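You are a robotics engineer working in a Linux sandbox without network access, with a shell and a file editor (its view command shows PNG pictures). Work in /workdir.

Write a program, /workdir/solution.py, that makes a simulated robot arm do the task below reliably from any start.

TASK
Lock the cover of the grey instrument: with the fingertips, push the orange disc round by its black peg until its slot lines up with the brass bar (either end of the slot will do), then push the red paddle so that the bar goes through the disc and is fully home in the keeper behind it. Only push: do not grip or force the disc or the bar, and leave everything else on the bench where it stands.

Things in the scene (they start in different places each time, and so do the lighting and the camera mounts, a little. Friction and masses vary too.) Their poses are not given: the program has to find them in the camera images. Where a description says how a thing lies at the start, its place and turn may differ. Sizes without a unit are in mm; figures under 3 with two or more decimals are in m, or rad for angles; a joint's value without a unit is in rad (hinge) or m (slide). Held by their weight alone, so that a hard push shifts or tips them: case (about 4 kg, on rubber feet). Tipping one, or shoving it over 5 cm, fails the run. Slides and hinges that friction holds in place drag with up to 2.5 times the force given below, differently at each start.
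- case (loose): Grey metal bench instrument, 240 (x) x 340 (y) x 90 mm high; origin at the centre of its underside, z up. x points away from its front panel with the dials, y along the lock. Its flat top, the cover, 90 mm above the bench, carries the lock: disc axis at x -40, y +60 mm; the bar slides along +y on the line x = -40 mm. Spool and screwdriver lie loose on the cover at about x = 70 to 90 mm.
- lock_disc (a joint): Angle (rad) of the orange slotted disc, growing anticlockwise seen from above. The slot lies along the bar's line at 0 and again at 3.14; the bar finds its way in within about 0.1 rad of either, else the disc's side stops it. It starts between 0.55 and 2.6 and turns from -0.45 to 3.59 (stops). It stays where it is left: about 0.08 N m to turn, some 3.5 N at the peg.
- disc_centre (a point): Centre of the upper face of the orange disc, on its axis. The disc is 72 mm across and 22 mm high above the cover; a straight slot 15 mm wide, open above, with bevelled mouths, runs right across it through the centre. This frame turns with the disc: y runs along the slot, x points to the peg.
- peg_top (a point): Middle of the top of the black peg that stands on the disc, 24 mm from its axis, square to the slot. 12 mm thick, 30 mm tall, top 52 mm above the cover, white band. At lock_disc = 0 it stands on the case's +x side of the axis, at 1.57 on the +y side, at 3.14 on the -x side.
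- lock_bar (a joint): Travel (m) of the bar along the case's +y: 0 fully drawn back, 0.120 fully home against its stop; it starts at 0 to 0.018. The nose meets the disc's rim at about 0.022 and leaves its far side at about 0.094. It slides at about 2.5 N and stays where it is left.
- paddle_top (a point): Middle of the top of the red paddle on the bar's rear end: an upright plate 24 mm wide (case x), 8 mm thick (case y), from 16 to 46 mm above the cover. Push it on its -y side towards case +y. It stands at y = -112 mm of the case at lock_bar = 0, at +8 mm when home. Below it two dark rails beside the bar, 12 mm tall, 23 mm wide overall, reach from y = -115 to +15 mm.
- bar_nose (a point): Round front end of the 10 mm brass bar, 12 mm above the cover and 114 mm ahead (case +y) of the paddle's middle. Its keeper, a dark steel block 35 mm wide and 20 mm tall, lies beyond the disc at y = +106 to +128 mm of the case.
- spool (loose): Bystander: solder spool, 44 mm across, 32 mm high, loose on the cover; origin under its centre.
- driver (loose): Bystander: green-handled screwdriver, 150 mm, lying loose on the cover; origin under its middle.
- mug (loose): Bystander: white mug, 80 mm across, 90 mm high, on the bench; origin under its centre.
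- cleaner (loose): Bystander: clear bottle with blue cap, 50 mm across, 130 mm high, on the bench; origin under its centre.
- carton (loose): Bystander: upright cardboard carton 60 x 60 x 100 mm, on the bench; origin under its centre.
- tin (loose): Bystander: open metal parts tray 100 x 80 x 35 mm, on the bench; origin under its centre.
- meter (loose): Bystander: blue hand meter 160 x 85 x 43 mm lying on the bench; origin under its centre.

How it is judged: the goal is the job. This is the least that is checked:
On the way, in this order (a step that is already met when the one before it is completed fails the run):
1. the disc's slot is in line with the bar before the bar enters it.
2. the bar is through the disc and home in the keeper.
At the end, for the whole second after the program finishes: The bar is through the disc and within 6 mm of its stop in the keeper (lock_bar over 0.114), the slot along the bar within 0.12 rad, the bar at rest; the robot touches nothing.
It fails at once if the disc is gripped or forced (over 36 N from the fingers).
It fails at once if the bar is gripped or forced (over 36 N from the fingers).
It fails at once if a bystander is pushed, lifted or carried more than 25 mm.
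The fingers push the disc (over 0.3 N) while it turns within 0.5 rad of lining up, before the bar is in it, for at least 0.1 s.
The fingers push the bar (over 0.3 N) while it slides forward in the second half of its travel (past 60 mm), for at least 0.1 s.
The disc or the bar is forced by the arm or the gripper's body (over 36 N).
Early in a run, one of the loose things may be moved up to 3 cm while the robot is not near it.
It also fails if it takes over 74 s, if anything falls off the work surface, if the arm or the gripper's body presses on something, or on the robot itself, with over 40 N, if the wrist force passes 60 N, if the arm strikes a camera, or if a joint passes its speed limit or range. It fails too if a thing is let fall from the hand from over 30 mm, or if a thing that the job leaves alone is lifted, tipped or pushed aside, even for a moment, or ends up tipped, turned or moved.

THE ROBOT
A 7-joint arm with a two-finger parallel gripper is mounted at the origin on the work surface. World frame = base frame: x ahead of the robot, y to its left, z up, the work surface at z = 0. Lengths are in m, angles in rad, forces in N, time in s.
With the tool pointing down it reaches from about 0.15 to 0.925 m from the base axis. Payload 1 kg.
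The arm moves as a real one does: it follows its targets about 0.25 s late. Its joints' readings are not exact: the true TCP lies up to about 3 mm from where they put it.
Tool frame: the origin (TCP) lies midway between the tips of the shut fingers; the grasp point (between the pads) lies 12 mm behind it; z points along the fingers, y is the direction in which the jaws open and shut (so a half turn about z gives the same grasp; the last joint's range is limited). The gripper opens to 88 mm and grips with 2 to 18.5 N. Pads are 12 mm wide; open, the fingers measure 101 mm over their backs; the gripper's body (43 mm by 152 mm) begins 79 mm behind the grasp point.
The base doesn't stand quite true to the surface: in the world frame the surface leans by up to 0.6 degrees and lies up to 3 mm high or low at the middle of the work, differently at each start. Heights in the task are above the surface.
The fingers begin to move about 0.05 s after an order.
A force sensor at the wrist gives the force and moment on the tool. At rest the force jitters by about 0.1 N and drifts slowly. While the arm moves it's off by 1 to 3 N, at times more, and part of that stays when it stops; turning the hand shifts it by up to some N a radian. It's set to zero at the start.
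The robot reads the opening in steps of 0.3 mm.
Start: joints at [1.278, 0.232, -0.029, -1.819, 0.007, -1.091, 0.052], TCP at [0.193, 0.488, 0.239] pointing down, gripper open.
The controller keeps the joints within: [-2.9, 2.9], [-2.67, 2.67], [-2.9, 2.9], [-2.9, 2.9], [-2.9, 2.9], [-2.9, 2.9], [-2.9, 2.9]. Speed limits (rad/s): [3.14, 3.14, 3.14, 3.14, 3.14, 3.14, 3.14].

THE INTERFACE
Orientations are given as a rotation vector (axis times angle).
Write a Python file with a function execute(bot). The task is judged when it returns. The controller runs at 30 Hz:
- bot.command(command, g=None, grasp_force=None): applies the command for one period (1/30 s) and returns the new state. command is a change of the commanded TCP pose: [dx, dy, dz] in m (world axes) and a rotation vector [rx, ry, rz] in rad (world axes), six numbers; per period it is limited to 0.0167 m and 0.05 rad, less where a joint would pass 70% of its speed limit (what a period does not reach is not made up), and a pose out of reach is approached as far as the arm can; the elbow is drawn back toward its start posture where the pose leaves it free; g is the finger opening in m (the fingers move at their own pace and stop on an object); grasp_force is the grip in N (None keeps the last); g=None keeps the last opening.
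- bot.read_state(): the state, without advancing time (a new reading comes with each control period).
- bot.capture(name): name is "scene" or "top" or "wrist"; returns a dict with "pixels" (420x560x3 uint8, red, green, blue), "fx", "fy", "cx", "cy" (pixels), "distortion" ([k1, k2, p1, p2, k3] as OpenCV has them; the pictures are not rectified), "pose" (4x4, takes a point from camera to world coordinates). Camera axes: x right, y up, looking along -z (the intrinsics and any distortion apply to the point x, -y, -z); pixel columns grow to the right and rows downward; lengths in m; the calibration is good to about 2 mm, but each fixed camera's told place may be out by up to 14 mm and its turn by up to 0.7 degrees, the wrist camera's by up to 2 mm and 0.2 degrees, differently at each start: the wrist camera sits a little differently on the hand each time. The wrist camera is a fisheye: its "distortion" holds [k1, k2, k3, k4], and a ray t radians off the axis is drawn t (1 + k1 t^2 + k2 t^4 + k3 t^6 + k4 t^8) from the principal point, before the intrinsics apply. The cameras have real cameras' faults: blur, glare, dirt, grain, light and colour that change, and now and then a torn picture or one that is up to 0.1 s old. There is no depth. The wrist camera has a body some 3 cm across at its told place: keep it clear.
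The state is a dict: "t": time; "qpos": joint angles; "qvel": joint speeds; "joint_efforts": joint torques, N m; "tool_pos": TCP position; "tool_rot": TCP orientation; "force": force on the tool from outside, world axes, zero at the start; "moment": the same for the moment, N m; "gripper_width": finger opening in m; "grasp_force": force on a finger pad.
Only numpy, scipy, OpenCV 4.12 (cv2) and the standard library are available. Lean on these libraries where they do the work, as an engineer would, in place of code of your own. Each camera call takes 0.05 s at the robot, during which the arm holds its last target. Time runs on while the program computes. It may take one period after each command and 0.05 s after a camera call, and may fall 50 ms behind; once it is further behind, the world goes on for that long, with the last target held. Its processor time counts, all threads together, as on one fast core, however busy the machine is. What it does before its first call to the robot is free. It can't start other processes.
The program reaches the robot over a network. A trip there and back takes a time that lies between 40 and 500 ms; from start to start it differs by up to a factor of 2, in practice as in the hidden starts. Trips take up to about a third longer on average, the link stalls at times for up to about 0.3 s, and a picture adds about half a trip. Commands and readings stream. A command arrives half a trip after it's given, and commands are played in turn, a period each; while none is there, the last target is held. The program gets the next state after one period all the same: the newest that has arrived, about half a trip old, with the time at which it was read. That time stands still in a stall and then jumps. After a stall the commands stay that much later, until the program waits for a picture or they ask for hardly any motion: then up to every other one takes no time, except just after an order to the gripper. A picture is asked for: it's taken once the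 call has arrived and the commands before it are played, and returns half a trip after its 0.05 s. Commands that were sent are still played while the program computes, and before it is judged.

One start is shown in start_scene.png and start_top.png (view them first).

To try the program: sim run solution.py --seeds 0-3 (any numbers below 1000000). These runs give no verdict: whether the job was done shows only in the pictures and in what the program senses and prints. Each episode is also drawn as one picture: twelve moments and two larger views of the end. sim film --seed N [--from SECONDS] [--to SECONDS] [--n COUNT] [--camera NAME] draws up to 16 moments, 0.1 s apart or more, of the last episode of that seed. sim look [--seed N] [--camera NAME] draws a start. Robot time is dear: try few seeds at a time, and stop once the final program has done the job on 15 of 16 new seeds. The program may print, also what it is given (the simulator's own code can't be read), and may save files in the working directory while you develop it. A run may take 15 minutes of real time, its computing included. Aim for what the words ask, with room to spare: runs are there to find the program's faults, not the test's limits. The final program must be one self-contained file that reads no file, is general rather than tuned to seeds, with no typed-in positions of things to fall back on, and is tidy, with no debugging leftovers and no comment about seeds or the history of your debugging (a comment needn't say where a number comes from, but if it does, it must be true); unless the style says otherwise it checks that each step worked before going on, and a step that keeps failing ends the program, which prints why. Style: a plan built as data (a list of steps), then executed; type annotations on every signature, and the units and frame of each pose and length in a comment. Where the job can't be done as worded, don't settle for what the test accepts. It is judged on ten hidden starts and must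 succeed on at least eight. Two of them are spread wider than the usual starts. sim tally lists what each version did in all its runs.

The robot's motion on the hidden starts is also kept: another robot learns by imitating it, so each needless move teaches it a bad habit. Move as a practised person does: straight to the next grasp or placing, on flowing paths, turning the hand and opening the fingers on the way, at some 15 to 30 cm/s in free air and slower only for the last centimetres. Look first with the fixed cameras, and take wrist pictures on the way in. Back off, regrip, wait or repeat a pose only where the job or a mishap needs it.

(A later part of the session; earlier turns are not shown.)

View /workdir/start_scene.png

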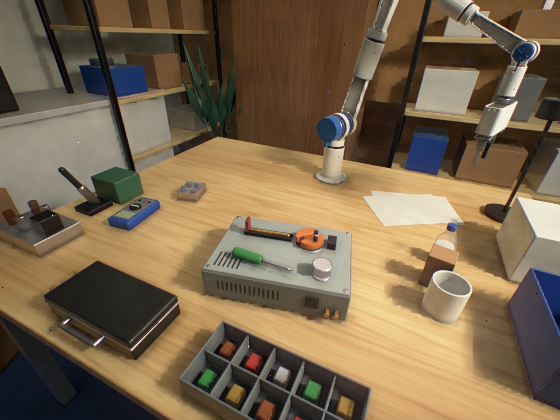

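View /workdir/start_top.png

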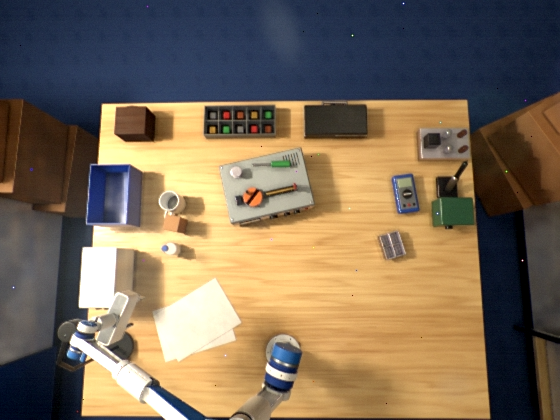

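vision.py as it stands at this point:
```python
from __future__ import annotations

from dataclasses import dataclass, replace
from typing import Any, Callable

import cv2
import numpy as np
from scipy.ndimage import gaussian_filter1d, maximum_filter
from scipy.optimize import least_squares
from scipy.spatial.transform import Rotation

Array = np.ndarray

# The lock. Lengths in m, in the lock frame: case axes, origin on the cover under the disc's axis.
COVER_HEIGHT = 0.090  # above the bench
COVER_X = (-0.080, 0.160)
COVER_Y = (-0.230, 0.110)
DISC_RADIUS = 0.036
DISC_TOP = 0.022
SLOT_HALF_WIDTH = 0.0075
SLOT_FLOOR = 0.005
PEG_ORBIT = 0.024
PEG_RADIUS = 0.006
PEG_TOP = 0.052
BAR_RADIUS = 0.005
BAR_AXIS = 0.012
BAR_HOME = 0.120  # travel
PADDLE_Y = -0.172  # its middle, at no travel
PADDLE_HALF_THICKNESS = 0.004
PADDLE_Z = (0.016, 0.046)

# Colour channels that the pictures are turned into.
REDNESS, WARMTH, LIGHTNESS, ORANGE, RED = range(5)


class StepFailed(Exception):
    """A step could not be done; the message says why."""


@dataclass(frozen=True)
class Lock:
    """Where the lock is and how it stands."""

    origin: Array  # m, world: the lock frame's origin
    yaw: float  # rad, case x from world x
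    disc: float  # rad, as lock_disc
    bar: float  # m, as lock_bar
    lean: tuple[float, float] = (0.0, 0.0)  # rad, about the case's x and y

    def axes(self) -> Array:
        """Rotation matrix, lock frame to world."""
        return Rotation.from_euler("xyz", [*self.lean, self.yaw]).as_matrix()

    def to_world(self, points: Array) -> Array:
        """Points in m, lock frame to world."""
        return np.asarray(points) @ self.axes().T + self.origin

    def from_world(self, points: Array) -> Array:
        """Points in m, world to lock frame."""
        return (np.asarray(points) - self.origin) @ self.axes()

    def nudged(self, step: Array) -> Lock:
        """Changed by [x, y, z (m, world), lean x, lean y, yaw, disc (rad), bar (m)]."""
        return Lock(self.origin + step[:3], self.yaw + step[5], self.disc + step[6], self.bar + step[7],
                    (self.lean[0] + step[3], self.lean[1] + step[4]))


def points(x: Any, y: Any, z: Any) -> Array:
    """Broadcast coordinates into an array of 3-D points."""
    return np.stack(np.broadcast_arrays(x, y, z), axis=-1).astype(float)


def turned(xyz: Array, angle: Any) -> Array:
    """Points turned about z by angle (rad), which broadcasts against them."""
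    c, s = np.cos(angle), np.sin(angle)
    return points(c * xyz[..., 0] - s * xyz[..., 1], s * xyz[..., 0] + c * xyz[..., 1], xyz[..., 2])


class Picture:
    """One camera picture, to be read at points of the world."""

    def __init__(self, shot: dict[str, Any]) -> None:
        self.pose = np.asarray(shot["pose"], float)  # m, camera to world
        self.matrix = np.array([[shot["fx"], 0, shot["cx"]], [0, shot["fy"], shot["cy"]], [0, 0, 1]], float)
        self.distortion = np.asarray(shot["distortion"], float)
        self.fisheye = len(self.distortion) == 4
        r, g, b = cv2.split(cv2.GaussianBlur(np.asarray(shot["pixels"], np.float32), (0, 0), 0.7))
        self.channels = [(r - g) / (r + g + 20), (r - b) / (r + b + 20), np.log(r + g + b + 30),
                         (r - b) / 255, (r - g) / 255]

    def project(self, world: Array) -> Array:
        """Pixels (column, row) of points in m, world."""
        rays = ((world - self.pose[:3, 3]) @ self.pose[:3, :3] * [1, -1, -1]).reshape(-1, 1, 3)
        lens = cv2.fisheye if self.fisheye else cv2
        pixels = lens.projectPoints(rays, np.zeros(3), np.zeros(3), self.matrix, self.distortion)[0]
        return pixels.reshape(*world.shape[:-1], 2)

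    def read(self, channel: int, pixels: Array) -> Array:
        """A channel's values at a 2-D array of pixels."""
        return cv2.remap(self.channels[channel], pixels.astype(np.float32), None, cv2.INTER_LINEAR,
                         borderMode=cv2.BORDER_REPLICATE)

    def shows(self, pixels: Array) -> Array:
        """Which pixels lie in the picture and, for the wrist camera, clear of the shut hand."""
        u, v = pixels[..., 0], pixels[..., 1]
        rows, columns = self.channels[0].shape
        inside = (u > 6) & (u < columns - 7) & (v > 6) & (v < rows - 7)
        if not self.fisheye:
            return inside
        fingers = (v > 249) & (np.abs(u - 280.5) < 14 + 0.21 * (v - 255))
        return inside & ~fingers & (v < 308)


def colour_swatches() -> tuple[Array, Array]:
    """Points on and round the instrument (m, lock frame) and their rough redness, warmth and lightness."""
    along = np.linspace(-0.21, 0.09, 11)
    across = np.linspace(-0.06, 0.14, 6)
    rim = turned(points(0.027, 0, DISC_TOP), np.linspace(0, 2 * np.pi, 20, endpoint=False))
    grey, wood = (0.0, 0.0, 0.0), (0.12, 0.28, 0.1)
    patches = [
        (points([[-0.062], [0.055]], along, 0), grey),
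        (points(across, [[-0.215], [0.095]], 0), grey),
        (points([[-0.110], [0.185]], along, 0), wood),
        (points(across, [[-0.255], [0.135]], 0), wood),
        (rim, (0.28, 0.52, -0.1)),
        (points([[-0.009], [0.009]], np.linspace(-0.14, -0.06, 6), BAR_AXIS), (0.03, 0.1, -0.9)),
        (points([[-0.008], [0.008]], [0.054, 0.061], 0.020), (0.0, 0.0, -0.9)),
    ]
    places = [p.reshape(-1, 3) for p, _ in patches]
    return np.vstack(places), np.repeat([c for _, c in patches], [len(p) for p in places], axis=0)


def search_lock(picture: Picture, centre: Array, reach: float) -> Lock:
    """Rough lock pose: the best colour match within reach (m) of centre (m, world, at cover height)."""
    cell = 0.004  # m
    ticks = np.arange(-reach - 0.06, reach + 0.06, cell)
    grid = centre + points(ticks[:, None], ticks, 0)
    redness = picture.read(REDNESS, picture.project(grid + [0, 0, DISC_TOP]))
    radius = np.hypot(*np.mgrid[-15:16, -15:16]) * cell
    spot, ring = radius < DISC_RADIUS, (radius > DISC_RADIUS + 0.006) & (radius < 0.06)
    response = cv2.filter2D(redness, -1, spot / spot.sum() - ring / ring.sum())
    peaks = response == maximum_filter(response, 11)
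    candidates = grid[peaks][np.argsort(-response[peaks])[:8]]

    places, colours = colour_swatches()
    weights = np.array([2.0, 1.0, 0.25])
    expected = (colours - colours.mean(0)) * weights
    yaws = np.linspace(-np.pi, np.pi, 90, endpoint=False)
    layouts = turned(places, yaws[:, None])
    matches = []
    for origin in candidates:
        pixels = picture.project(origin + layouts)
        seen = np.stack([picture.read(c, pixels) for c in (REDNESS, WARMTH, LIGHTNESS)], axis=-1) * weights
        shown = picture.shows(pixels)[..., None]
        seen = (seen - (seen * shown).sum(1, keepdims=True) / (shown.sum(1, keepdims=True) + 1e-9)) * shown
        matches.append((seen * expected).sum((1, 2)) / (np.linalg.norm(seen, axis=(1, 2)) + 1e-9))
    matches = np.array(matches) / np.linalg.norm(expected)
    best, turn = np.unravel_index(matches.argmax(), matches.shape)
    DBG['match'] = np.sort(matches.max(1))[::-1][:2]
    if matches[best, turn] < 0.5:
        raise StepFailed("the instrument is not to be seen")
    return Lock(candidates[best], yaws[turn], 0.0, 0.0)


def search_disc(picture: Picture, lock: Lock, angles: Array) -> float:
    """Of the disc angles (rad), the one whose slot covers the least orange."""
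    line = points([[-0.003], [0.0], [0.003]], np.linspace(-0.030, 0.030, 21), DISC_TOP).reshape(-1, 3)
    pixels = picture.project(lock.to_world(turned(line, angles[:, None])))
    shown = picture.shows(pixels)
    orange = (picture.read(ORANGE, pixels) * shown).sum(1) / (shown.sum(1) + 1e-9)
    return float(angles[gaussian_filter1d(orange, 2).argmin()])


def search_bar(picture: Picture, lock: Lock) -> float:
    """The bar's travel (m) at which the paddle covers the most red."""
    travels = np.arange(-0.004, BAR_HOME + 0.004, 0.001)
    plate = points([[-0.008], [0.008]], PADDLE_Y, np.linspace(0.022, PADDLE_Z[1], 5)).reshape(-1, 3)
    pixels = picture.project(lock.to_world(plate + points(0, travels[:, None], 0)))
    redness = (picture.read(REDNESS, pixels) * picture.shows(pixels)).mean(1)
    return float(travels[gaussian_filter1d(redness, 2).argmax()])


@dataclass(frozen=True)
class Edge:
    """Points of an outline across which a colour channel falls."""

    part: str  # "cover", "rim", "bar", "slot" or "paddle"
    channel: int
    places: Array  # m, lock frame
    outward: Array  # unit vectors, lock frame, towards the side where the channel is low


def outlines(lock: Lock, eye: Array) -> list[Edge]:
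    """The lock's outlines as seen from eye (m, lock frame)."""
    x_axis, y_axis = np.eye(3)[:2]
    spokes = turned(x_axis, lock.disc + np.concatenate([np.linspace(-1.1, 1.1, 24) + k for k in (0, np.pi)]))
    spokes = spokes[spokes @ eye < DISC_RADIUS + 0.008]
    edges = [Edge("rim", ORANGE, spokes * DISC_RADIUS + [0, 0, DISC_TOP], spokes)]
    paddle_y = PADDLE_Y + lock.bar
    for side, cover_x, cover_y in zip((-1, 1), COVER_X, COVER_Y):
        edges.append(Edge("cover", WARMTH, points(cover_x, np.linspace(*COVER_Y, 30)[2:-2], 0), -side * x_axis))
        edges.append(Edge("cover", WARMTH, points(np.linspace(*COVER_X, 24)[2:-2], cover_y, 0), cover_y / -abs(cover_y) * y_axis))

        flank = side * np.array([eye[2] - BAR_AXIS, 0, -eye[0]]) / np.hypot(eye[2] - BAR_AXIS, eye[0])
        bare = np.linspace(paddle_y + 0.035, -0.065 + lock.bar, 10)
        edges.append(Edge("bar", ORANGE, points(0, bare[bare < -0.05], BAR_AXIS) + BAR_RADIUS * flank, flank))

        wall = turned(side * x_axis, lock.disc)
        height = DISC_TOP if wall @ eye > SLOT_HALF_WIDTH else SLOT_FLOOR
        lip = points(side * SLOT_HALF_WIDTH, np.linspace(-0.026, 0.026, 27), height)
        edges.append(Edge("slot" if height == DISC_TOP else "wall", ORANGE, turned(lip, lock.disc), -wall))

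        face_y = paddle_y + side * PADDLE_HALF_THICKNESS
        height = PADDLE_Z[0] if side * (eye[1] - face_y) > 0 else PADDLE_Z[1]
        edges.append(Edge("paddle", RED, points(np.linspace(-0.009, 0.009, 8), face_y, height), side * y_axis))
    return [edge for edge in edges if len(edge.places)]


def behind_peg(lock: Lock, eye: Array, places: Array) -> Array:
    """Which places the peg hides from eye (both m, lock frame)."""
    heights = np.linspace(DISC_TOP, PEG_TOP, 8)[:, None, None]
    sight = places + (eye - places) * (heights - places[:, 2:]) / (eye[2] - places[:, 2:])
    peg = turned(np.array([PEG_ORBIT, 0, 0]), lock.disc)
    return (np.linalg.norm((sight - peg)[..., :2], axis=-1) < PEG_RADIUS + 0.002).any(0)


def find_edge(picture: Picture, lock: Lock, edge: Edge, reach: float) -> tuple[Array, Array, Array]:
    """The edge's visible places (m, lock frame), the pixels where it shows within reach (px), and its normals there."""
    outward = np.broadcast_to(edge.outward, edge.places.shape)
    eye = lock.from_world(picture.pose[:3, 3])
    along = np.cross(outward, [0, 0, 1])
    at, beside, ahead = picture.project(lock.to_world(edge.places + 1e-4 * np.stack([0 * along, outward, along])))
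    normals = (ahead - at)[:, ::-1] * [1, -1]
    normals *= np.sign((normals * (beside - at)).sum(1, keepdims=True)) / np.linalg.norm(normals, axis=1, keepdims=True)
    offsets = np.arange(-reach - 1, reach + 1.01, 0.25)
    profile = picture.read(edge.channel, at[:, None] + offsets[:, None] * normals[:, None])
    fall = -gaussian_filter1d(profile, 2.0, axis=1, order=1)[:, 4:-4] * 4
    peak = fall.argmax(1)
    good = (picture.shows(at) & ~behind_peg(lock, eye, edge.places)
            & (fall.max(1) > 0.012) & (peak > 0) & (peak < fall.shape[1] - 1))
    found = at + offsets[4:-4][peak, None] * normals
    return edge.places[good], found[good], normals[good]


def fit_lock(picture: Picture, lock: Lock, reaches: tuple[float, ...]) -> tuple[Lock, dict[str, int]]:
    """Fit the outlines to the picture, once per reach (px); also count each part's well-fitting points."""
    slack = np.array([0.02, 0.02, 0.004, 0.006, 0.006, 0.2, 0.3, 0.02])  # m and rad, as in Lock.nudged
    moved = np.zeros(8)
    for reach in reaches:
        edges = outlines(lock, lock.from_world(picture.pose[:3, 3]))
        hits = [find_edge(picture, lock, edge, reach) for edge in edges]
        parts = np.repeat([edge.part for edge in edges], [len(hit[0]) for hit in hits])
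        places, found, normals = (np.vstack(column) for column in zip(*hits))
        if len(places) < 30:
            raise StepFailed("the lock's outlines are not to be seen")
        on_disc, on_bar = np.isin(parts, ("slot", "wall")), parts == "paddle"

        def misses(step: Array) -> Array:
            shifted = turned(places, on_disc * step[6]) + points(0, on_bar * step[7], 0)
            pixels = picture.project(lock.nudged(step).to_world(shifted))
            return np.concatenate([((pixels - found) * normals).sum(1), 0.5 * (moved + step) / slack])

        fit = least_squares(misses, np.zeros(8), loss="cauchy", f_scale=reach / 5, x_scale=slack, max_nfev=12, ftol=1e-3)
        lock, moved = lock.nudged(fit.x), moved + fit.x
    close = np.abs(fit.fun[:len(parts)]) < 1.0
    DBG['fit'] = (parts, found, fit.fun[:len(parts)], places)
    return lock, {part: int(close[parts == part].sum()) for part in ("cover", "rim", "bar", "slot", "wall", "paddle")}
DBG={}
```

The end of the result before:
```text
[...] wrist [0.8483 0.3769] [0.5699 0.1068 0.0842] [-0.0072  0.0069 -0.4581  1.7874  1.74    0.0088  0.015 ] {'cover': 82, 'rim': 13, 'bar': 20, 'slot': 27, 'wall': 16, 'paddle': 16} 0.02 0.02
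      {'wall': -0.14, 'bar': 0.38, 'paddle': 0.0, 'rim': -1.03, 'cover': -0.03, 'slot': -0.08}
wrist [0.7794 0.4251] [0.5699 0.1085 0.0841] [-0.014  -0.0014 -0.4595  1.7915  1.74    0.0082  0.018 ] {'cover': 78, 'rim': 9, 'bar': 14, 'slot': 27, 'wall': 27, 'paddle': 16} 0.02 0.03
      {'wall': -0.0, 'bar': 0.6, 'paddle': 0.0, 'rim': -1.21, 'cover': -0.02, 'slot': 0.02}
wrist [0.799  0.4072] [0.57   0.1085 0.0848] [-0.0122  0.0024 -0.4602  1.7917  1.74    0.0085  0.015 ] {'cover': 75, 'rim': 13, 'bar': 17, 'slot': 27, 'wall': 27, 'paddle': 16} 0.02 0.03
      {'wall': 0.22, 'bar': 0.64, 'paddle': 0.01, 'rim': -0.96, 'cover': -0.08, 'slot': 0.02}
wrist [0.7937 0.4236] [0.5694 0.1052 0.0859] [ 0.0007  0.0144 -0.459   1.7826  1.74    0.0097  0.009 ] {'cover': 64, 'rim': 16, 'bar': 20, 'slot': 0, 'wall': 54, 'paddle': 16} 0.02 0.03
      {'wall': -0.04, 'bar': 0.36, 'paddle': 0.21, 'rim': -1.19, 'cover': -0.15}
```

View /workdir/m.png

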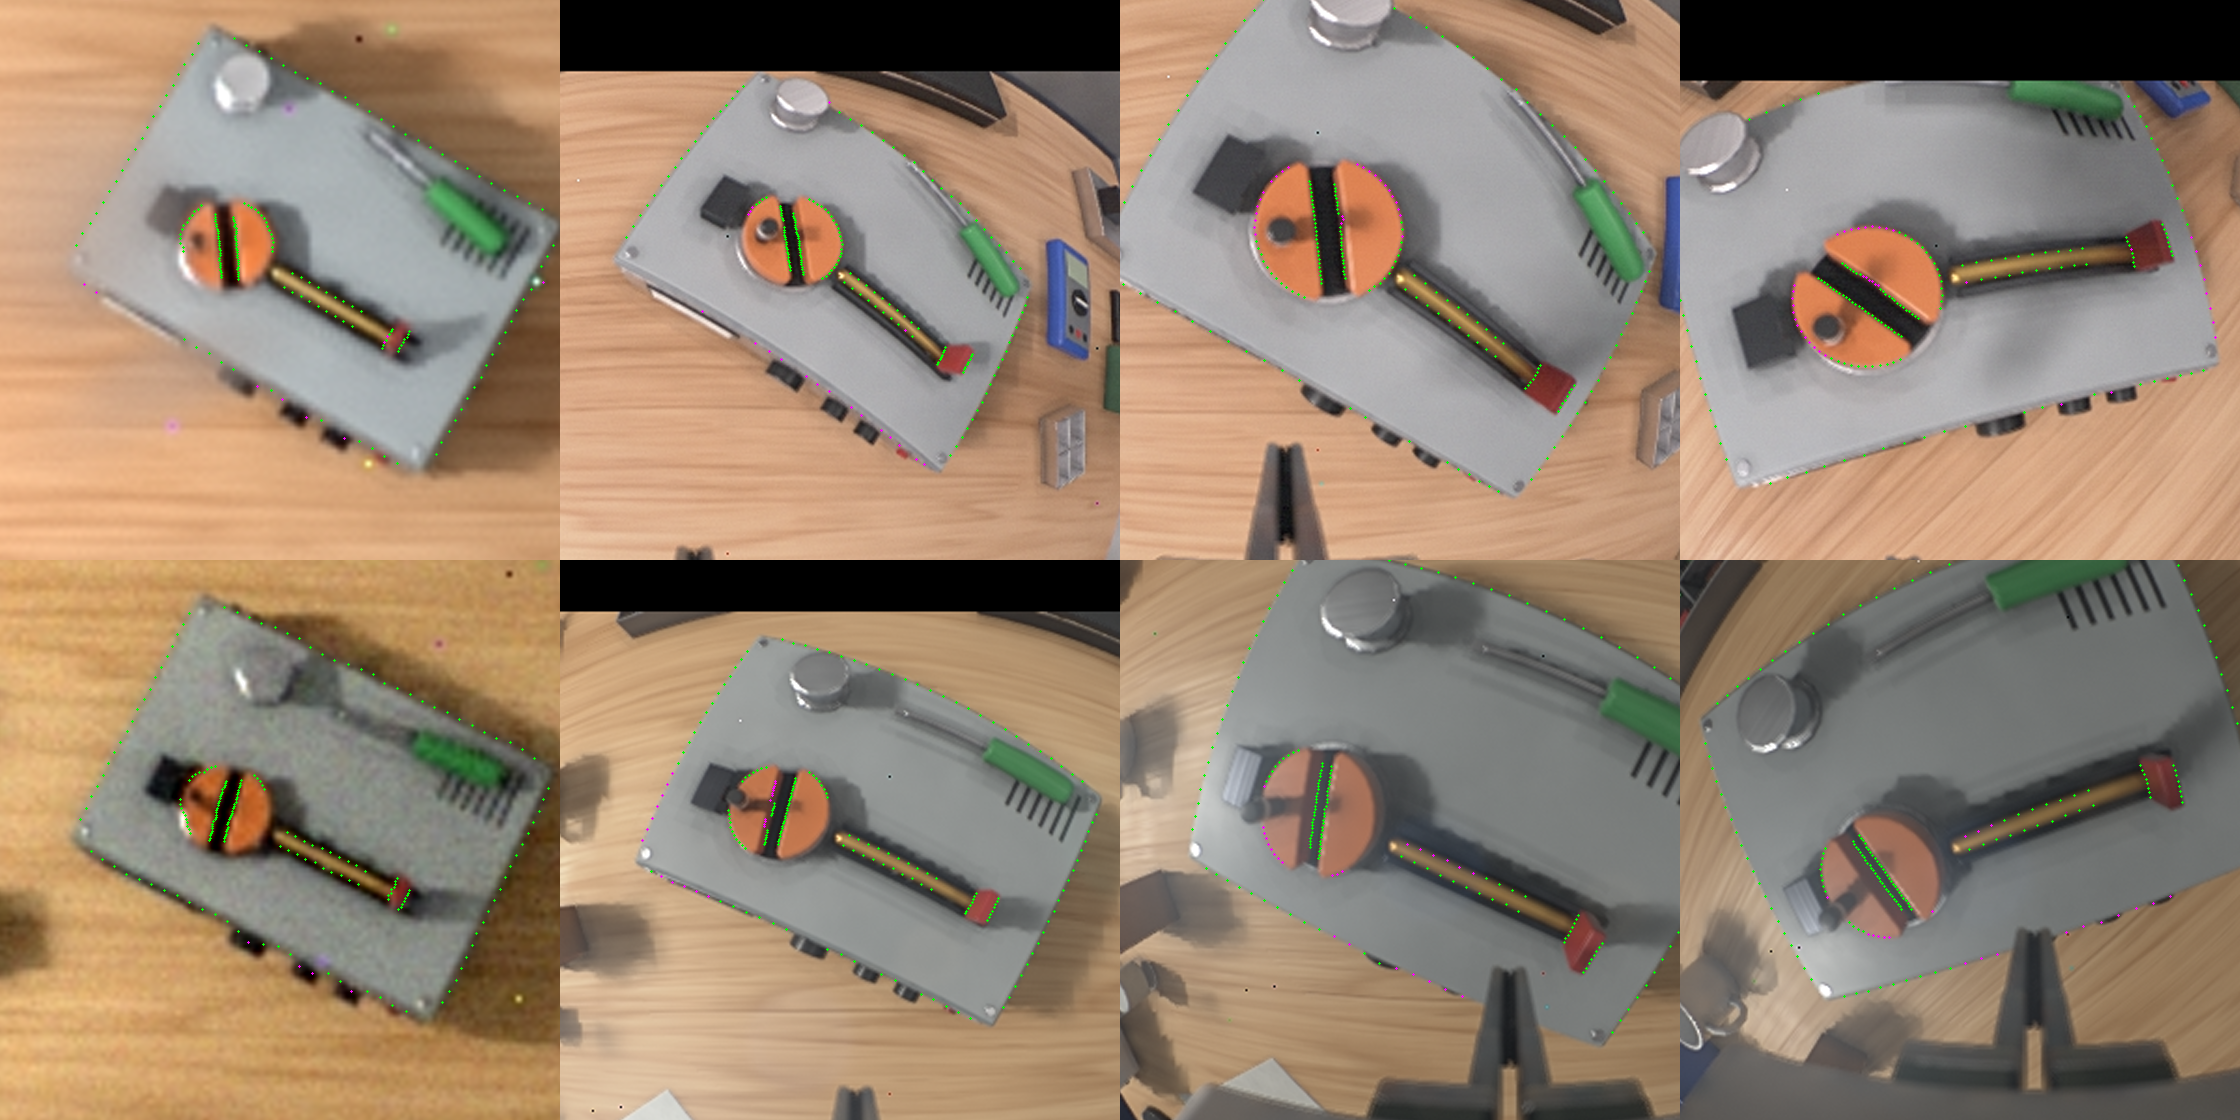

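```bash
cd /workdir; cat > solution.py <<'E'
"""Lock the instrument's cover: push the disc round by its peg, then push the bar home by its paddle.

The top camera finds the instrument, and the wrist camera measures the lock by fitting a model of
its outlines. The fingers stay shut and push with their backs. Each push is checked in a picture.

Units: m, rad, N, s, px. Frames:
  world  the robot's base frame.
  lock   the case's axes, with the origin on the cover under the disc's axis.
A hand pose is [x, y, z, yaw]: the TCP (m, world) and the heading of the tool's x axis (rad, from
world x), with the fingers pointing down. The wrist camera sits on the tool's +x side.
"""
from __future__ import annotations

from dataclasses import dataclass, replace
from typing import Any, Callable

import cv2
import numpy as np
from scipy.ndimage import convolve1d, gaussian_filter1d, maximum_filter
from scipy.optimize import least_squares
from scipy.spatial.transform import Rotation

Array = np.ndarray

# The instrument (m, lock frame).
COVER_HEIGHT = 0.090  # above the bench
COVER_X = (-0.080, 0.160)
COVER_Y = (-0.230, 0.110)
DISC_RADIUS = 0.037  # as its outline shows in pictures
DISC_TOP = 0.022
SLOT_HALF_WIDTH = 0.0075
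SLOT_FLOOR = 0.005
PEG_ORBIT = 0.024
PEG_RADIUS = 0.006
PEG_TOP = 0.052
BAR_RADIUS = 0.005
BAR_AXIS = 0.012  # height
BAR_IN_SLOT = 0.034  # travel at which the nose is past the slot's bevels
BAR_HOME = 0.120  # travel
PADDLE_Y = -0.172  # its middle, at no travel
PADDLE_HALF_THICKNESS = 0.004
PADDLE_Z = (0.016, 0.046)

# Where the instrument is searched for: a square over the arm's reach (m, world).
BENCH_MIDDLE = np.array([0.55, 0.0, COVER_HEIGHT])
BENCH_REACH = 0.42  # half the square's side

# The fingertips (m; heights in the lock frame).
FINGER_BACK = 0.0085  # from the tool's axis to a shut finger's back, where it meets peg or paddle
PEG_PUSH_Z = 0.033
PADDLE_PUSH_Z = 0.027
CLEAR_Z = 0.075  # over peg and paddle
PEG_GAP = 0.007  # left to the peg on coming down
PADDLE_GAP = 0.010  # left to the paddle on coming down
SEATING = 0.001  # pushed past the bar's stop, to seat it

# Motion.
PERIOD = 1 / 30  # s
FREE_SPEED = 0.25  # m/s
NEAR_SPEED = 0.12  # m/s, beside the lock
SLIDE_SPEED = 0.08  # m/s, pushing the bar
TOUCH_SPEED = 0.03  # m/s, meeting or leaving a part
SEAT_SPEED = 0.015  # m/s, up to the bar's stop
TWIST_SPEED = 1.3  # rad/s
SETTLE_TIME = 0.33  # s, for the arm to catch up with its target
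FORCE_LIMIT = 20.0  # N, a push is broken off beyond this

# What counts as done.
DISC_TOLERANCE = 0.045  # rad
BAR_TOLERANCE = 0.002  # m

# The colour channels of a Picture: two ratios, log brightness, and two differences.
REDNESS, WARMTH, LIGHTNESS, ORANGE, RED = range(5)


class StepFailed(Exception):
    """A step did not work; the message says why."""


# ---------------------------------------------------------------- geometry

def points(x: Any, y: Any, z: Any) -> Array:
    """Broadcast coordinates into an array of 3-D points."""
    return np.stack(np.broadcast_arrays(x, y, z), axis=-1).astype(float)


def turned(xyz: Array, angle: float | Array) -> Array:
    """Points turned about z by angle (rad), which broadcasts against them."""
    c, s = np.cos(angle), np.sin(angle)
    return points(c * xyz[..., 0] - s * xyz[..., 1], s * xyz[..., 0] + c * xyz[..., 1], xyz[..., 2])


@dataclass(frozen=True)
class Lock:
    """Where the lock is and how it stands."""

    origin: Array  # m, world: the lock frame's origin
    yaw: float  # rad, the case's x from world x
    disc: float = 0.0  # rad, as lock_disc
    bar: float = 0.0  # m, as lock_bar
    lean: tuple[float, float] = (0.0, 0.0)  # rad, about the case's x and y

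    def axes(self) -> Array:
        """The rotation from the lock frame to the world."""
        return Rotation.from_euler("xyz", [*self.lean, self.yaw]).as_matrix()

    def to_world(self, places: Array) -> Array:
        """Points (m) from the lock frame to the world."""
        return places @ self.axes().T + self.origin

    def from_world(self, places: Array) -> Array:
        """Points (m) from the world to the lock frame."""
        return (places - self.origin) @ self.axes()

    def nudged(self, step: Array) -> Lock:
        """Changed by step: [x, y, z (m, world), lean x, lean y, yaw, disc (rad), bar (m)]."""
        return Lock(self.origin + step[:3], self.yaw + step[5], self.disc + step[6], self.bar + step[7],
                    (self.lean[0] + step[3], self.lean[1] + step[4]))


# ---------------------------------------------------------------- seeing

class Picture:
    """One camera picture, to be read at points of the world."""

    def __init__(self, shot: dict[str, Any]) -> None:
        self.pose = np.asarray(shot["pose"], float)  # m, camera to world
        self.matrix = np.array([[shot["fx"], 0, shot["cx"]], [0, shot["fy"], shot["cy"]], [0, 0, 1]], float)
        self.distortion = np.asarray(shot["distortion"], float)
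        self.on_wrist = len(self.distortion) == 4
        r, g, b = cv2.split(cv2.GaussianBlur(np.asarray(shot["pixels"], np.float32), (0, 0), 0.7))
        self.channels = [(r - g) / (r + g + 20), (r - b) / (r + b + 20), np.log(r + g + b + 30),
                         (r - b) / 255, (r - g) / 255]

    def project(self, places: Array) -> Array:
        """The pixels (column, row) of places (m, world)."""
        rays = ((places - self.pose[:3, 3]) @ self.pose[:3, :3] * [1, -1, -1]).reshape(-1, 1, 3)
        lens = cv2.fisheye if self.on_wrist else cv2
        pixels = lens.projectPoints(rays, np.zeros(3), np.zeros(3), self.matrix, self.distortion)[0]
        return pixels.reshape(*places.shape[:-1], 2)

    def read(self, channel: int, pixels: Array) -> Array:
        """A channel's values at a table of pixels."""
        return cv2.remap(self.channels[channel], pixels.astype(np.float32), None, cv2.INTER_LINEAR,
                         borderMode=cv2.BORDER_REPLICATE)

    def shows(self, pixels: Array) -> Array:
        """Which pixels lie in the picture and, for the wrist camera, clear of the shut hand."""
        u, v = pixels[..., 0], pixels[..., 1]
        rows, columns = self.channels[0].shape
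        inside = (u > 6) & (u < columns - 7) & (v > 6) & (v < rows - 7)
        if not self.on_wrist:
            return inside
        fingers = (v > 249) & (np.abs(u - 280.5) < 14 + 0.21 * (v - 255))
        body = v > 308
        return inside & ~fingers & ~body


def colour_swatches() -> tuple[Array, Array]:
    """Places on and round the instrument (m, lock frame), and their rough redness, warmth and lightness."""
    along, across = np.linspace(-0.21, 0.09, 11), np.linspace(-0.06, 0.14, 6)
    grey, wood, orange, dark = (0.0, 0.0, 0.0), (0.12, 0.28, 0.1), (0.28, 0.52, -0.1), (0.02, 0.05, -0.9)
    patches = [
        (points([[-0.062], [0.055]], along, 0), grey),
        (points(across, [[-0.215], [0.095]], 0), grey),
        (points([[-0.110], [0.185]], along, 0), wood),
        (points(across, [[-0.255], [0.135]], 0), wood),
        (turned(points(0.027, 0, DISC_TOP), np.linspace(0, 2 * np.pi, 20, endpoint=False)), orange),
        (points([[-0.009], [0.009]], np.linspace(-0.14, -0.06, 6), BAR_AXIS), dark),  # rails
        (points([[-0.008], [0.008]], [0.054, 0.061], 0.020), dark),  # keeper
    ]
    places = [patch.reshape(-1, 3) for patch, _ in patches]
    return np.vstack(places), np.repeat([colour for _, colour in patches], [len(p) for p in places], axis=0)


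def orange_spots(picture: Picture, centre: Array, reach: float) -> Array:
    """Likely lock origins (m, world) within reach (m) of centre (m, world): disc-sized reddish spots."""
    cell, surround = 0.004, 0.060  # m
    ticks = np.arange(-reach - surround, reach + surround, cell)
    grid = centre + points(ticks[:, None], ticks, 0)
    redness = picture.read(REDNESS, picture.project(grid + [0, 0, DISC_TOP]))
    half = round(surround / cell)
    radius = np.hypot(*np.mgrid[-half:half + 1, -half:half + 1]) * cell
    spot, ring = radius < DISC_RADIUS, (radius > DISC_RADIUS + cell) & (radius < surround)
    response = cv2.filter2D(redness, -1, spot / spot.sum() - ring / ring.sum())
    peaks = response == maximum_filter(response, 11)
    return grid[peaks][np.argsort(-response[peaks])[:10]]


def search_case(picture: Picture, centre: Array, reach: float) -> Lock:
    """The lock's rough pose within reach (m) of centre (m, world): where the colours match best."""
    places, colours = colour_swatches()
    weights = np.array([2.0, 1.0, 0.25])
    expected = (colours - colours.mean(0)) * weights
    origins = orange_spots(picture, centre, reach)
    yaws = np.linspace(-np.pi, np.pi, 90, endpoint=False)
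    layouts = turned(places, yaws[:, None])
    matches = np.zeros((len(origins), len(yaws)))
    for row, origin in enumerate(origins):
        pixels = picture.project(origin + layouts)
        shown = picture.shows(pixels)[..., None]
        seen = np.stack([picture.read(c, pixels) for c in (REDNESS, WARMTH, LIGHTNESS)], axis=-1) * weights
        seen = (seen - (seen * shown).sum(1, keepdims=True) / (shown.sum(1, keepdims=True) + 1e-9)) * shown
        norms = np.linalg.norm(seen, axis=(1, 2)) * np.linalg.norm(expected * shown, axis=(1, 2))
        matches[row] = (seen * expected).sum((1, 2)) / (norms + 1e-9) * (shown.mean((1, 2)) > 0.4)
    row, column = np.unravel_index(matches.argmax(), matches.shape)
    if matches[row, column] < 0.6:
        raise StepFailed("the instrument is not to be seen")
    return Lock(origins[row], yaws[column])


def search_disc(picture: Picture, lock: Lock, middle: float) -> float:
    """The disc's rough angle (rad) within a quarter turn of middle: where its slot covers the least orange."""
    angles = middle + np.linspace(-np.pi / 2, np.pi / 2, 100)
    slot = points([[-0.002], [0.002]], np.linspace(-0.030, 0.030, 21), (DISC_TOP + SLOT_FLOOR) / 2)
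    pixels = picture.project(lock.to_world(turned(slot.reshape(-1, 3), angles[:, None])))
    shown = picture.shows(pixels)
    orange = (picture.read(ORANGE, pixels) * shown).sum(1) / (shown.sum(1) + 1e-9)
    return float(angles[gaussian_filter1d(orange, 2, mode="wrap").argmin()])


def search_bar(picture: Picture, lock: Lock) -> float:
    """The bar's rough travel (m): where its paddle covers the most red."""
    travels = np.arange(-0.004, BAR_HOME + 0.004, 0.001)
    plate = points([[-0.008], [0.008]], PADDLE_Y, np.linspace(*PADDLE_Z, 6)).reshape(-1, 3)
    pixels = picture.project(lock.to_world(plate + points(0, travels[:, None], 0)))
    redness = (picture.read(REDNESS, pixels) * picture.shows(pixels)).mean(1)
    return float(travels[gaussian_filter1d(redness, 2).argmax()])


@dataclass(frozen=True)
class Edge:
    """A stretch of outline across which a colour channel falls."""

    part: str  # "cover", "rim", "slot", "bar" or "paddle"
    channel: int
    places: Array  # m, lock frame
    outward: Array  # unit vectors, lock frame, towards the side where the channel is low


def outlines(lock: Lock, eye: Array) -> list[Edge]:
    """The outlines that the instrument shows to a camera at eye (m, lock frame)."""
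    x_axis, y_axis = np.eye(3)[:2]
    spokes = turned(x_axis, lock.disc + np.add.outer([0, np.pi], np.linspace(-1.1, 1.1, 24)).ravel())
    spokes = spokes[spokes @ eye < DISC_RADIUS + 0.008]
    edges = [Edge("rim", ORANGE, spokes * DISC_RADIUS + [0, 0, DISC_TOP], spokes)]
    paddle_y = PADDLE_Y + lock.bar
    for side, cover_x, cover_y in zip((-1, 1), COVER_X, COVER_Y):
        if side * (eye[0] - cover_x) < 0.02:
            edges.append(Edge("cover", WARMTH, points(cover_x, np.linspace(*COVER_Y, 30)[2:-2], 0), -side * x_axis))
        if side * (eye[1] - cover_y) < 0.02:
            edges.append(Edge("cover", WARMTH, points(np.linspace(*COVER_X, 24)[2:-2], cover_y, 0), -side * y_axis))

        # The slot's black floor shows between the near wall's lip and the far wall's foot.
        wall = turned(side * x_axis, lock.disc)
        height = DISC_TOP if wall @ eye > SLOT_HALF_WIDTH else SLOT_FLOOR
        border = points(side * SLOT_HALF_WIDTH, np.linspace(-0.026, 0.026, 27), height)
        if lock.bar < BAR_IN_SLOT:
            edges.append(Edge("slot", ORANGE, turned(border, lock.disc), -wall))

        flank = side * points(eye[2] - BAR_AXIS, 0, -eye[0]) / np.hypot(eye[2] - BAR_AXIS, eye[0])
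        bare = paddle_y + np.linspace(0.035, 0.105, 10)
        edges.append(Edge("bar", ORANGE, points(0, bare[bare < -0.05], BAR_AXIS) + BAR_RADIUS * flank, flank))

        face_y = paddle_y + side * PADDLE_HALF_THICKNESS
        height = PADDLE_Z[0] if side * (eye[1] - face_y) > 0 else PADDLE_Z[1]
        edges.append(Edge("paddle", RED, points(np.linspace(-0.009, 0.009, 8), face_y, height), side * y_axis))
    return [edge for edge in edges if len(edge.places)]


def behind_peg(lock: Lock, eye: Array, places: Array) -> Array:
    """Which places the peg hides from eye (both in m, lock frame)."""
    heights = np.linspace(DISC_TOP, PEG_TOP, 8)[:, None, None]
    sight = places + (eye - places) * (heights - places[:, 2:]) / (eye[2] - places[:, 2:])
    peg = turned(points(PEG_ORBIT, 0, 0), lock.disc)
    return (np.linalg.norm((sight - peg)[..., :2], axis=-1) < PEG_RADIUS + 0.002).any(0)


def find_edge(picture: Picture, lock: Lock, edge: Edge, reach: float) -> tuple[Array, Array, Array]:
    """Search reach (px) across an edge. Gives the places found (m, lock frame), their pixels and normals."""
    outward = np.broadcast_to(edge.outward, edge.places.shape)
    along = np.cross(outward, [0, 0, 1])
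    probes = edge.places + 1e-4 * np.stack([np.zeros_like(along), outward, along])
    at, beside, ahead = picture.project(lock.to_world(probes))
    normals = (ahead - at)[:, ::-1] * [1, -1]
    normals /= np.linalg.norm(normals, axis=1, keepdims=True)
    normals *= np.sign((normals * (beside - at)).sum(1, keepdims=True))

    pitch, margin = 0.25, 4  # px, samples
    offsets = np.arange(-reach - margin * pitch, reach + (margin + 0.5) * pitch, pitch)
    profiles = picture.read(edge.channel, at[:, None] + offsets[:, None] * normals[:, None])
    fall = -gaussian_filter1d(profiles, 2.0, axis=1, order=1)[:, margin:-margin] / pitch
    peak = fall.argmax(1)
    found = at + offsets[margin + peak, None] * normals
    distinct = (fall.max(1) > 0.012) & (peak > 0) & (peak < fall.shape[1] - 1)
    good = distinct & picture.shows(at) & ~behind_peg(lock, lock.from_world(picture.pose[:3, 3]), edge.places)
    return edge.places[good], found[good], normals[good]


def fit_lock(picture: Picture, lock: Lock, reaches: tuple[float, ...], needs: dict[str, int]) -> Lock:
    """Fit the outlines to the picture, once for each search reach (px).

    needs says how many points of each part must lie on their outline for the fit to be believed.
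    """
    slack = np.array([0.02, 0.02, 0.004, 0.002, 0.002, 0.2, 0.3, 0.02])  # m and rad, as in Lock.nudged
    drift = np.array([0, 0, 0, *lock.lean, 0, 0, 0])
    for reach in reaches:
        edges = outlines(lock, lock.from_world(picture.pose[:3, 3]))
        hits = [find_edge(picture, lock, edge, reach) for edge in edges]
        parts = np.repeat([edge.part for edge in edges], [len(hit[0]) for hit in hits])
        places, found, normals = (np.vstack(column) for column in zip(*hits))
        if len(places) < 30:
            raise StepFailed("the lock's outlines are not to be seen")

        def misses(step: Array) -> Array:
            moved = turned(places, (parts == "slot") * step[6]) + points(0, (parts == "paddle") * step[7], 0)
            return ((picture.project(lock.nudged(step).to_world(moved)) - found) * normals).sum(1)  # px

        def costs(step: Array) -> Array:
            """Cauchy-weighted misses, then the pull back to the starting guess."""
            scale, miss = reach / 5, misses(step)
            robust = scale * np.sign(miss) * np.sqrt(np.log1p((miss / scale) ** 2))
            return np.concatenate([robust, 0.5 * (drift + step) / slack])

        step = least_squares(costs, np.zeros(8), x_scale=slack, max_nfev=12, ftol=1e-3).x
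        fitting = parts[np.abs(misses(step)) < 1.2]
        lock, drift = lock.nudged(step), drift + step
    for part, count in needs.items():
        if (fitting == part).sum() < count:
            raise StepFailed(f"the {part} does not show clearly")
    return lock


def find_lock(picture: Picture, centre: Array, reach: float) -> Lock:
    """The lock as it stands at the start, within reach (m) of centre (m, world, at the cover's height)."""
    lock = search_case(picture, centre, reach)
    lock = replace(lock, disc=search_disc(picture, lock, np.pi / 2))
    reaches = (7.0, 4.0, 2.5) if picture.on_wrist else (3.0, 2.0)  # px
    return fit_lock(picture, lock, reaches, {"cover": 20, "rim": 8, "slot": 12})


def measure_disc(picture: Picture, lock: Lock, middle: float) -> Lock:
    """The lock after a push on the peg, its disc being within a quarter turn of middle (rad)."""
    lock = replace(lock, disc=search_disc(picture, lock, middle), bar=search_bar(picture, lock))
    return fit_lock(picture, lock, (7.0, 4.0, 2.5), {"cover": 20, "rim": 8, "slot": 12, "paddle": 5})


def measure_bar(picture: Picture, lock: Lock) -> Lock:
    """The lock after a push on the paddle."""
    lock = replace(lock, bar=search_bar(picture, lock))
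    return fit_lock(picture, lock, (5.0, 2.5), {"cover": 20, "rim": 8, "paddle": 4})


# ---------------------------------------------------------------- moving

@dataclass(frozen=True)
class Waypoint:
    """A hand pose to pass through."""

    pose: Array  # [x, y, z (m, world), yaw (rad)]
    speed: float  # m/s, on the way to it


class Arm:
    """Streams smooth moves to the robot and keeps track of the commanded hand pose."""

    def __init__(self, bot: Any) -> None:
        self.bot = bot
        self.pose = self.sensed_pose()  # commanded: [x, y, z (m, world), yaw (rad)]

    def sensed_pose(self) -> Array:
        """The hand pose that the joints report: [x, y, z (m, world), yaw (rad)]."""
        state = self.bot.read_state()
        heading = Rotation.from_rotvec(state["tool_rot"]).apply([1, 0, 0])
        return np.append(state["tool_pos"], np.arctan2(heading[1], heading[0]))

    def resync(self) -> None:
        """Take the reported position for the commanded one. The hand must be at rest and free."""
        self.pose = np.append(self.sensed_pose()[:3], self.pose[3])

    def step_to(self, pose: Array) -> Array:
        """Command a hand pose (m and rad, world) for one period, fingers shut. Gives the force (N, world)."""
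        dx, dy, dz, twist = pose - self.pose
        self.pose = pose
        return np.asarray(self.bot.command([dx, dy, dz, 0.0, 0.0, twist], g=0.0)["force"])

    def follow(self, route: list[Waypoint], blend: float = 0.35, settle: bool = True, guard: bool = True) -> None:
        """Move through the route without stopping, blending each change of velocity over blend (s).

        With guard, too much force makes the hand go back the way it came, and fails the step.
        """
        poses = np.array([self.pose] + [waypoint.pose for waypoint in route])
        legs = np.diff(poses, axis=0)
        durations = np.maximum(np.linalg.norm(legs[:, :3], axis=1) / [waypoint.speed for waypoint in route],
                               np.abs(legs[:, 3]) / TWIST_SPEED)
        times = np.append(0.0, np.cumsum(durations + 1e-6))
        window = np.hanning(2 * round(blend / PERIOD / 2) + 3)[1:-1]
        lead = len(window) // 2 * PERIOD
        ticks = np.arange(PERIOD - lead, times[-1] + lead + PERIOD + settle * SETTLE_TIME, PERIOD)
        track = np.column_stack([np.interp(ticks, times, column) for column in poses.T])
        track = convolve1d(track, window / window.sum(), axis=0, mode="nearest")

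        start_force = np.asarray(self.bot.read_state()["force"])
        for index, pose in enumerate(track):
            force = np.linalg.norm(self.step_to(pose) - start_force)
            if guard and force > FORCE_LIMIT:
                self.back_out(track[:index + 1])
                raise StepFailed(f"the fingers met {force:.0f} N")

    def back_out(self, track: Array) -> None:
        """Retrace the track (hand poses, m and rad, world) to just before where the hand has stuck."""
        stuck = np.linalg.norm(track[:, :3] - self.sensed_pose()[:3], axis=1).argmin()
        for pose in track[max(stuck - 8, 0):][::-1]:
            self.step_to(pose)

    def look(self, camera: str, read: Callable[[Picture], Lock]) -> Lock:
        """Read the lock from a picture; one that cannot be read is taken again, twice at most."""
        for _ in range(2):
            try:
                return read(Picture(self.bot.capture(camera)))
            except StepFailed as trouble:
                print(f"another {camera} picture: {trouble}")
        return read(Picture(self.bot.capture(camera)))


# ---------------------------------------------------------------- the job

@dataclass
class Job:
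    """What the steps share."""

    arm: Arm
    lock: Lock | None = None  # the latest measurement
    goal: float = 0.0  # rad: the disc angle to reach, 0 or pi
    hand_turn: float = 0.0  # rad: the hand's yaw from the case's x at that angle, a multiple of pi
    touching: str = ""  # what the fingers rest against: "peg+", "peg-" (by sense of turn), "paddle" or ""

    def hand_pose(self, place: Array, twist: float = 0.0) -> Array:
        """The hand pose (world) with the TCP at place (m, lock frame), twist (rad) off square to the case."""
        return np.append(self.lock.to_world(place), self.lock.yaw + self.hand_turn + twist)

    def hand_place(self) -> Array:
        """The commanded TCP (m, lock frame)."""
        return self.lock.from_world(self.arm.pose[:3])

    def turn_left(self) -> float:
        """How far the disc has still to turn (rad, anticlockwise)."""
        return self.goal - self.lock.disc

    def behind_peg(self, height: float) -> Array:
        """The hand pose (world) at height (m, lock frame) from which to start pushing the peg."""
        sense = np.sign(self.turn_left())
        angle = self.lock.disc - sense * PEG_GAP / PEG_ORBIT
        place = turned(points(PEG_ORBIT, -sense * (PEG_RADIUS + FINGER_BACK), height), angle)
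        return self.hand_pose(place, angle - self.goal)

    def lift_off(self) -> list[Waypoint]:
        """The way up to a clear height, easing away from what the fingers rest against."""
        place, yaw = self.hand_place(), self.arm.pose[3]
        away = {"peg+": turned(points(0, -1, 0), self.lock.disc), "peg-": turned(points(0, 1, 0), self.lock.disc),
                "paddle": points(0, -1, 0), "": np.zeros(3)}[self.touching]
        eased = place + 0.004 * away + [0, 0, 0.002]
        risen = points(*(place + 0.008 * away)[:2], CLEAR_Z - 0.008)
        self.touching = ""
        if place[2] > risen[2]:
            return []
        return [Waypoint(np.append(self.lock.to_world(eased), yaw), TOUCH_SPEED),
                Waypoint(np.append(self.lock.to_world(risen), yaw), NEAR_SPEED)]


def find_instrument(job: Job) -> None:
    """Find the lock from above, and choose the end of the slot and the hand's turn that need least motion."""
    job.lock = lock = job.arm.look("top", lambda picture: find_lock(picture, BENCH_MIDDLE, BENCH_REACH))
    askew = lock.yaw - np.arctan2(lock.origin[1], lock.origin[0])  # rad, from the arm's line of reach
    job.hand_turn = -np.pi * round(askew / np.pi)

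    def effort(goal: float) -> float:
        return abs(goal - lock.disc) + 0.4 * abs(askew + job.hand_turn + lock.disc - goal)

    job.goal = min((0.0, np.pi), key=effort)


def reach_over_peg(job: Job) -> None:
    """Go to just above where the push on the peg starts, shutting the fingers on the way."""
    job.arm.follow([Waypoint(job.behind_peg(CLEAR_Z), FREE_SPEED)], blend=0.8)


def check_over_peg(job: Job) -> None:
    """Measure the lock from close by; the instrument may have been moved meanwhile."""
    centre = np.append(job.lock.origin[:2], COVER_HEIGHT)
    lock = job.arm.look("wrist", lambda picture: find_lock(picture, centre, 0.06))
    job.lock = replace(lock, yaw=float(np.unwrap([job.lock.yaw, lock.yaw])[1]))
    job.arm.resync()
    if job.arm.bot.read_state()["gripper_width"] > 0.003:
        raise StepFailed("the fingers have not shut")


def turn_disc(job: Job) -> None:
    """Push the peg round its circle, turning the hand with it so that the finger's back stays square on."""
    sweep = job.turn_left()
    if abs(sweep) < DISC_TOLERANCE:
        return
    side = "peg+" if sweep > 0 else "peg-"
    route, start = [], job.arm.pose
    if job.touching != side:
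        start = job.behind_peg(PEG_PUSH_Z)
        route = job.lift_off() + [Waypoint(job.behind_peg(CLEAR_Z - 0.008), NEAR_SPEED), Waypoint(start, SLIDE_SPEED)]
        sweep += np.sign(sweep) * PEG_GAP / PEG_ORBIT
    for angle in np.linspace(0, sweep, 30)[1:]:
        place = turned(job.lock.from_world(start[:3]), angle)
        speed = SEAT_SPEED if abs(sweep - angle) < 0.15 else TOUCH_SPEED
        route.append(Waypoint(np.append(job.lock.to_world(place), start[3] + angle), speed))
    job.arm.follow(route)
    job.touching = side


def check_disc(job: Job) -> None:
    """The slot must lie along the bar."""
    middle = np.pi / 2 + (job.goal - np.pi / 2) * 0.3  # rad: takes in the stop beyond the goal
    job.lock = job.arm.look("wrist", lambda picture: measure_disc(picture, job.lock, middle))
    if abs(job.turn_left()) > DISC_TOLERANCE:
        raise StepFailed(f"the slot is {-job.turn_left():+.3f} rad off the bar's line")


def push_bar(job: Job) -> None:
    """Hop over to behind the paddle and slide it home: gently into the slot, and gently up to the stop."""
    if job.touching == "paddle":
        onward = job.hand_place() + [0, BAR_HOME - job.lock.bar + SEATING, 0]
        job.arm.follow([Waypoint(job.hand_pose(onward), SEAT_SPEED)])
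        return

    def at(travel: float, height: float = PADDLE_PUSH_Z) -> Array:
        """The hand pose (world) that meets the paddle at travel (m), at height (m, lock frame)."""
        return job.hand_pose(points(0, PADDLE_Y + travel - PADDLE_HALF_THICKNESS - FINGER_BACK, height))

    start = job.lock.bar - PADDLE_GAP
    over = job.hand_pose(job.hand_place() * [0.8, 0, 0] + [0, -0.010, CLEAR_Z])
    pushes = [(BAR_IN_SLOT, TOUCH_SPEED), (BAR_HOME - 0.008, SLIDE_SPEED), (BAR_HOME + SEATING, SEAT_SPEED)]
    job.arm.follow(job.lift_off()
                   + [Waypoint(over, FREE_SPEED), Waypoint(at(start + 0.020, CLEAR_Z), FREE_SPEED),
                      Waypoint(at(start - 0.002, CLEAR_Z - 0.012), NEAR_SPEED), Waypoint(at(start), SLIDE_SPEED)]
                   + [Waypoint(at(travel), speed) for travel, speed in pushes if travel > start])
    job.touching = "paddle"


def check_bar(job: Job) -> None:
    """The bar must be at its stop."""
    job.lock = job.arm.look("wrist", lambda picture: measure_bar(picture, job.lock))
    if job.lock.bar < BAR_HOME - BAR_TOLERANCE:
        raise StepFailed(f"the bar is {1000 * (BAR_HOME - job.lock.bar):.1f} mm short of home")


def withdraw(job: Job) -> None:
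    """Lift the fingers clear of the lock."""
    route = job.lift_off()
    if route:
        job.arm.follow(route + [Waypoint(route[-1].pose + [0, 0, 0.025, 0], NEAR_SPEED)], guard=False)


def check_clear(job: Job) -> None:
    """The fingertips must be above everything on the cover."""
    if job.lock.from_world(job.arm.sensed_pose()[:3])[2] < PEG_TOP + 0.005:
        raise StepFailed("the fingers are not clear of the lock")


@dataclass(frozen=True)
class Step:
    """One step of the plan. Both act and check raise StepFailed; acting again corrects what is left."""

    name: str
    act: Callable[[Job], None]
    check: Callable[[Job], None] | None
    tries: int


PLAN = [
    Step("find the instrument", find_instrument, None, tries=2),
    Step("reach over the peg", reach_over_peg, check_over_peg, tries=2),
    Step("turn the disc", turn_disc, check_disc, tries=5),
    Step("push the bar home", push_bar, check_bar, tries=3),
    Step("withdraw", withdraw, check_clear, tries=2),
]


def run_step(job: Job, step: Step) -> bool:
    """Act and check until the step has worked or its tries are spent."""
    for attempt in range(1, step.tries + 1):
        try:
            step.act(job)
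            if step.check:
                step.check(job)
            return True
        except StepFailed as trouble:
            print(f"{step.name}, try {attempt} of {step.tries}: {trouble}")
    return False


def execute(bot: Any) -> None:
    """Carry out the plan; a step that keeps failing ends the program."""
    job = Job(Arm(bot))
    for step in PLAN:
        if not run_step(job, step):
            print(f"stopped: could not {step.name}")
            if job.lock:
                withdraw(job)
            return
    print(f"locked: slot {-job.turn_left():+.3f} rad off the line before the push, bar at {1000 * job.lock.bar:.1f} mm")
E
cat > tail.py <<'E'


# ---- development recorder
import pickle as _pk, os as _os
_execute=execute; _fit=fit_lock; _REC={'cmd':[],'pics':[],'fits':[]}
class _Bot:
    def __init__(s,b): s.b=b
    def read_state(s): return s.b.read_state()
    def command(s,c,g=None,grasp_force=None):
        st=s.b.command(c,g=g); _REC['cmd'].append((np.array(c),st)); return st
    def capture(s,n):
        c=s.b.capture(n); _REC['pics'].append((n,c,s.b.read_state(),len(_REC['cmd']))); return c
def fit_lock(p,l,r,n):
    o=_fit(p,l,r,n); st=_REC['pics'][-1][2]
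    _REC['fits'].append((len(_REC['pics'])-1,dict(l.__dict__),dict(o.__dict__)))
    print('t %.2f'%st['t'],np.round(o.origin*1e3,1),'yaw %.3f disc %.3f (%.3f) bar %.1f (%.0f)'%(o.yaw,o.disc,l.disc,o.bar*1e3,l.bar*1e3),'lean',np.round(o.lean,3),'tcp',np.round(o.from_world(np.array(st['tool_pos']))*1e3,1),'F',np.round(st['force']@o.axes(),1))
    return o
def execute(bot):
    b=_Bot(bot)
    try:
        _execute(b)
        b.capture('wrist')
    finally:
        k=len([f for f in _os.listdir('data') if f.startswith('run')])
        while True:
            try: f=open(f'data/run{k}.pkl','xb'); break
            except FileExistsError: k+=1
        _pk.dump(_REC,f); f.close(); print('saved',k)
E
cat solution.py tail.py > dev.py; sim run dev.py --seeds 0-1
```

```text
seed 0: ran (15.78 s, 0.15 s of it while the program computed)
  peaks (forces smoothed over 0.04 s; joint_speed as a share of its limit): {'wrist_N': 5.8, 'joint_speed': 0.29}
  printed:
    t 0.16 [601.4 -21.1  90.3] yaw -0.541 disc 2.190 (2.221) bar 0.0 (0) lean [-0.  0.] tcp [-612.3  225.6  147.3] F [-0.2  0.  -0.2]
    t 4.26 [594.7 -20.1  87.6] yaw -0.537 disc 2.219 (2.253) bar 0.0 (0) lean [-0.006 -0.004] tcp [13.1 30.7 78.8] F [ 1.3 -2.1 -0. ]
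    t 7.06 [592.8 -22.   88.6] yaw -0.535 disc 2.963 (2.978) bar 11.8 (10) lean [ 0.004 -0.005] tcp [-23.8  18.1  31.4] F [ 3.7  3.2 -2. ]
    turn the disc, try 1 of 5: the slot is -0.179 rad off the bar's line
    t 8.28 [593.1 -22.3  88.7] yaw -0.534 disc 3.200 (3.200) bar 11.2 (12) lean [ 0.006 -0.003] tcp [-27.   12.4  31.3] F [ 2.9  3.5 -2.2]
    turn the disc, try 2 of 5: the slot is +0.059 rad off the bar's line
    t 10.88 [593.7 -20.6  87.9] yaw -0.534 disc 3.211 (3.200) bar 11.1 (14) lean [-0.001 -0.005] tcp [-24.1 -17.3  33.3] F [ 1.4 -0.9  0.2]
    turn the disc, try 3 of 5: the slot is +0.070 rad off the bar's line
    t 11.90 [593.6 -20.6  87.9] yaw -0.533 disc 3.209 (3.200) bar 11.1 (12) lean [-0.001 -0.005] tcp [-24.7 -15.9  33.5] F [ 1.8 -1.4 -0.2]
    turn the disc, try 4 of 5: the slot is +0.068 rad off the bar's line
    t 12.92 [593.7 -20.3  87.8] yaw -0.533 disc 3.208 (3.200) bar 11.1 (12) lean [-0.002 -0.005] tcp [-25.2 -15.7  33.5] F [ 2.8 -5.   0.2]
    turn the disc, try 5 of 5: the slot is +0.067 rad off the bar's line
    stopped: could not turn the disc
    saved 1
seed 1: ran (7.29 s, 0.08 s of it while the program computed)
  peaks (forces smoothed over 0.04 s; joint_speed as a share of its limit): {'wrist_N': 0.25, 'joint_speed': 0.28}
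  printed:
    t 0.15 [582.3 176.8  77.8] yaw 0.499 disc 1.182 (1.142) bar 4.6 (0) lean [0. 0.] tcp [-193.   459.7  160.1] F [ 0.1 -0.   0. ]
    another wrist picture: the slot does not show clearly
    another wrist picture: the slot does not show clearly
    reach over the peg, try 1 of 2: the slot does not show clearly
    another wrist picture: the slot does not show clearly
    another wrist picture: the slot does not show clearly
    reach over the peg, try 2 of 2: the slot does not show clearly
    stopped: could not reach over the peg
    saved 0
seed 0 drawn, picture: /workdir/pics/film_4_0.png
seed 1 drawn, picture: /workdir/pics/film_4_1.png
2 run
```

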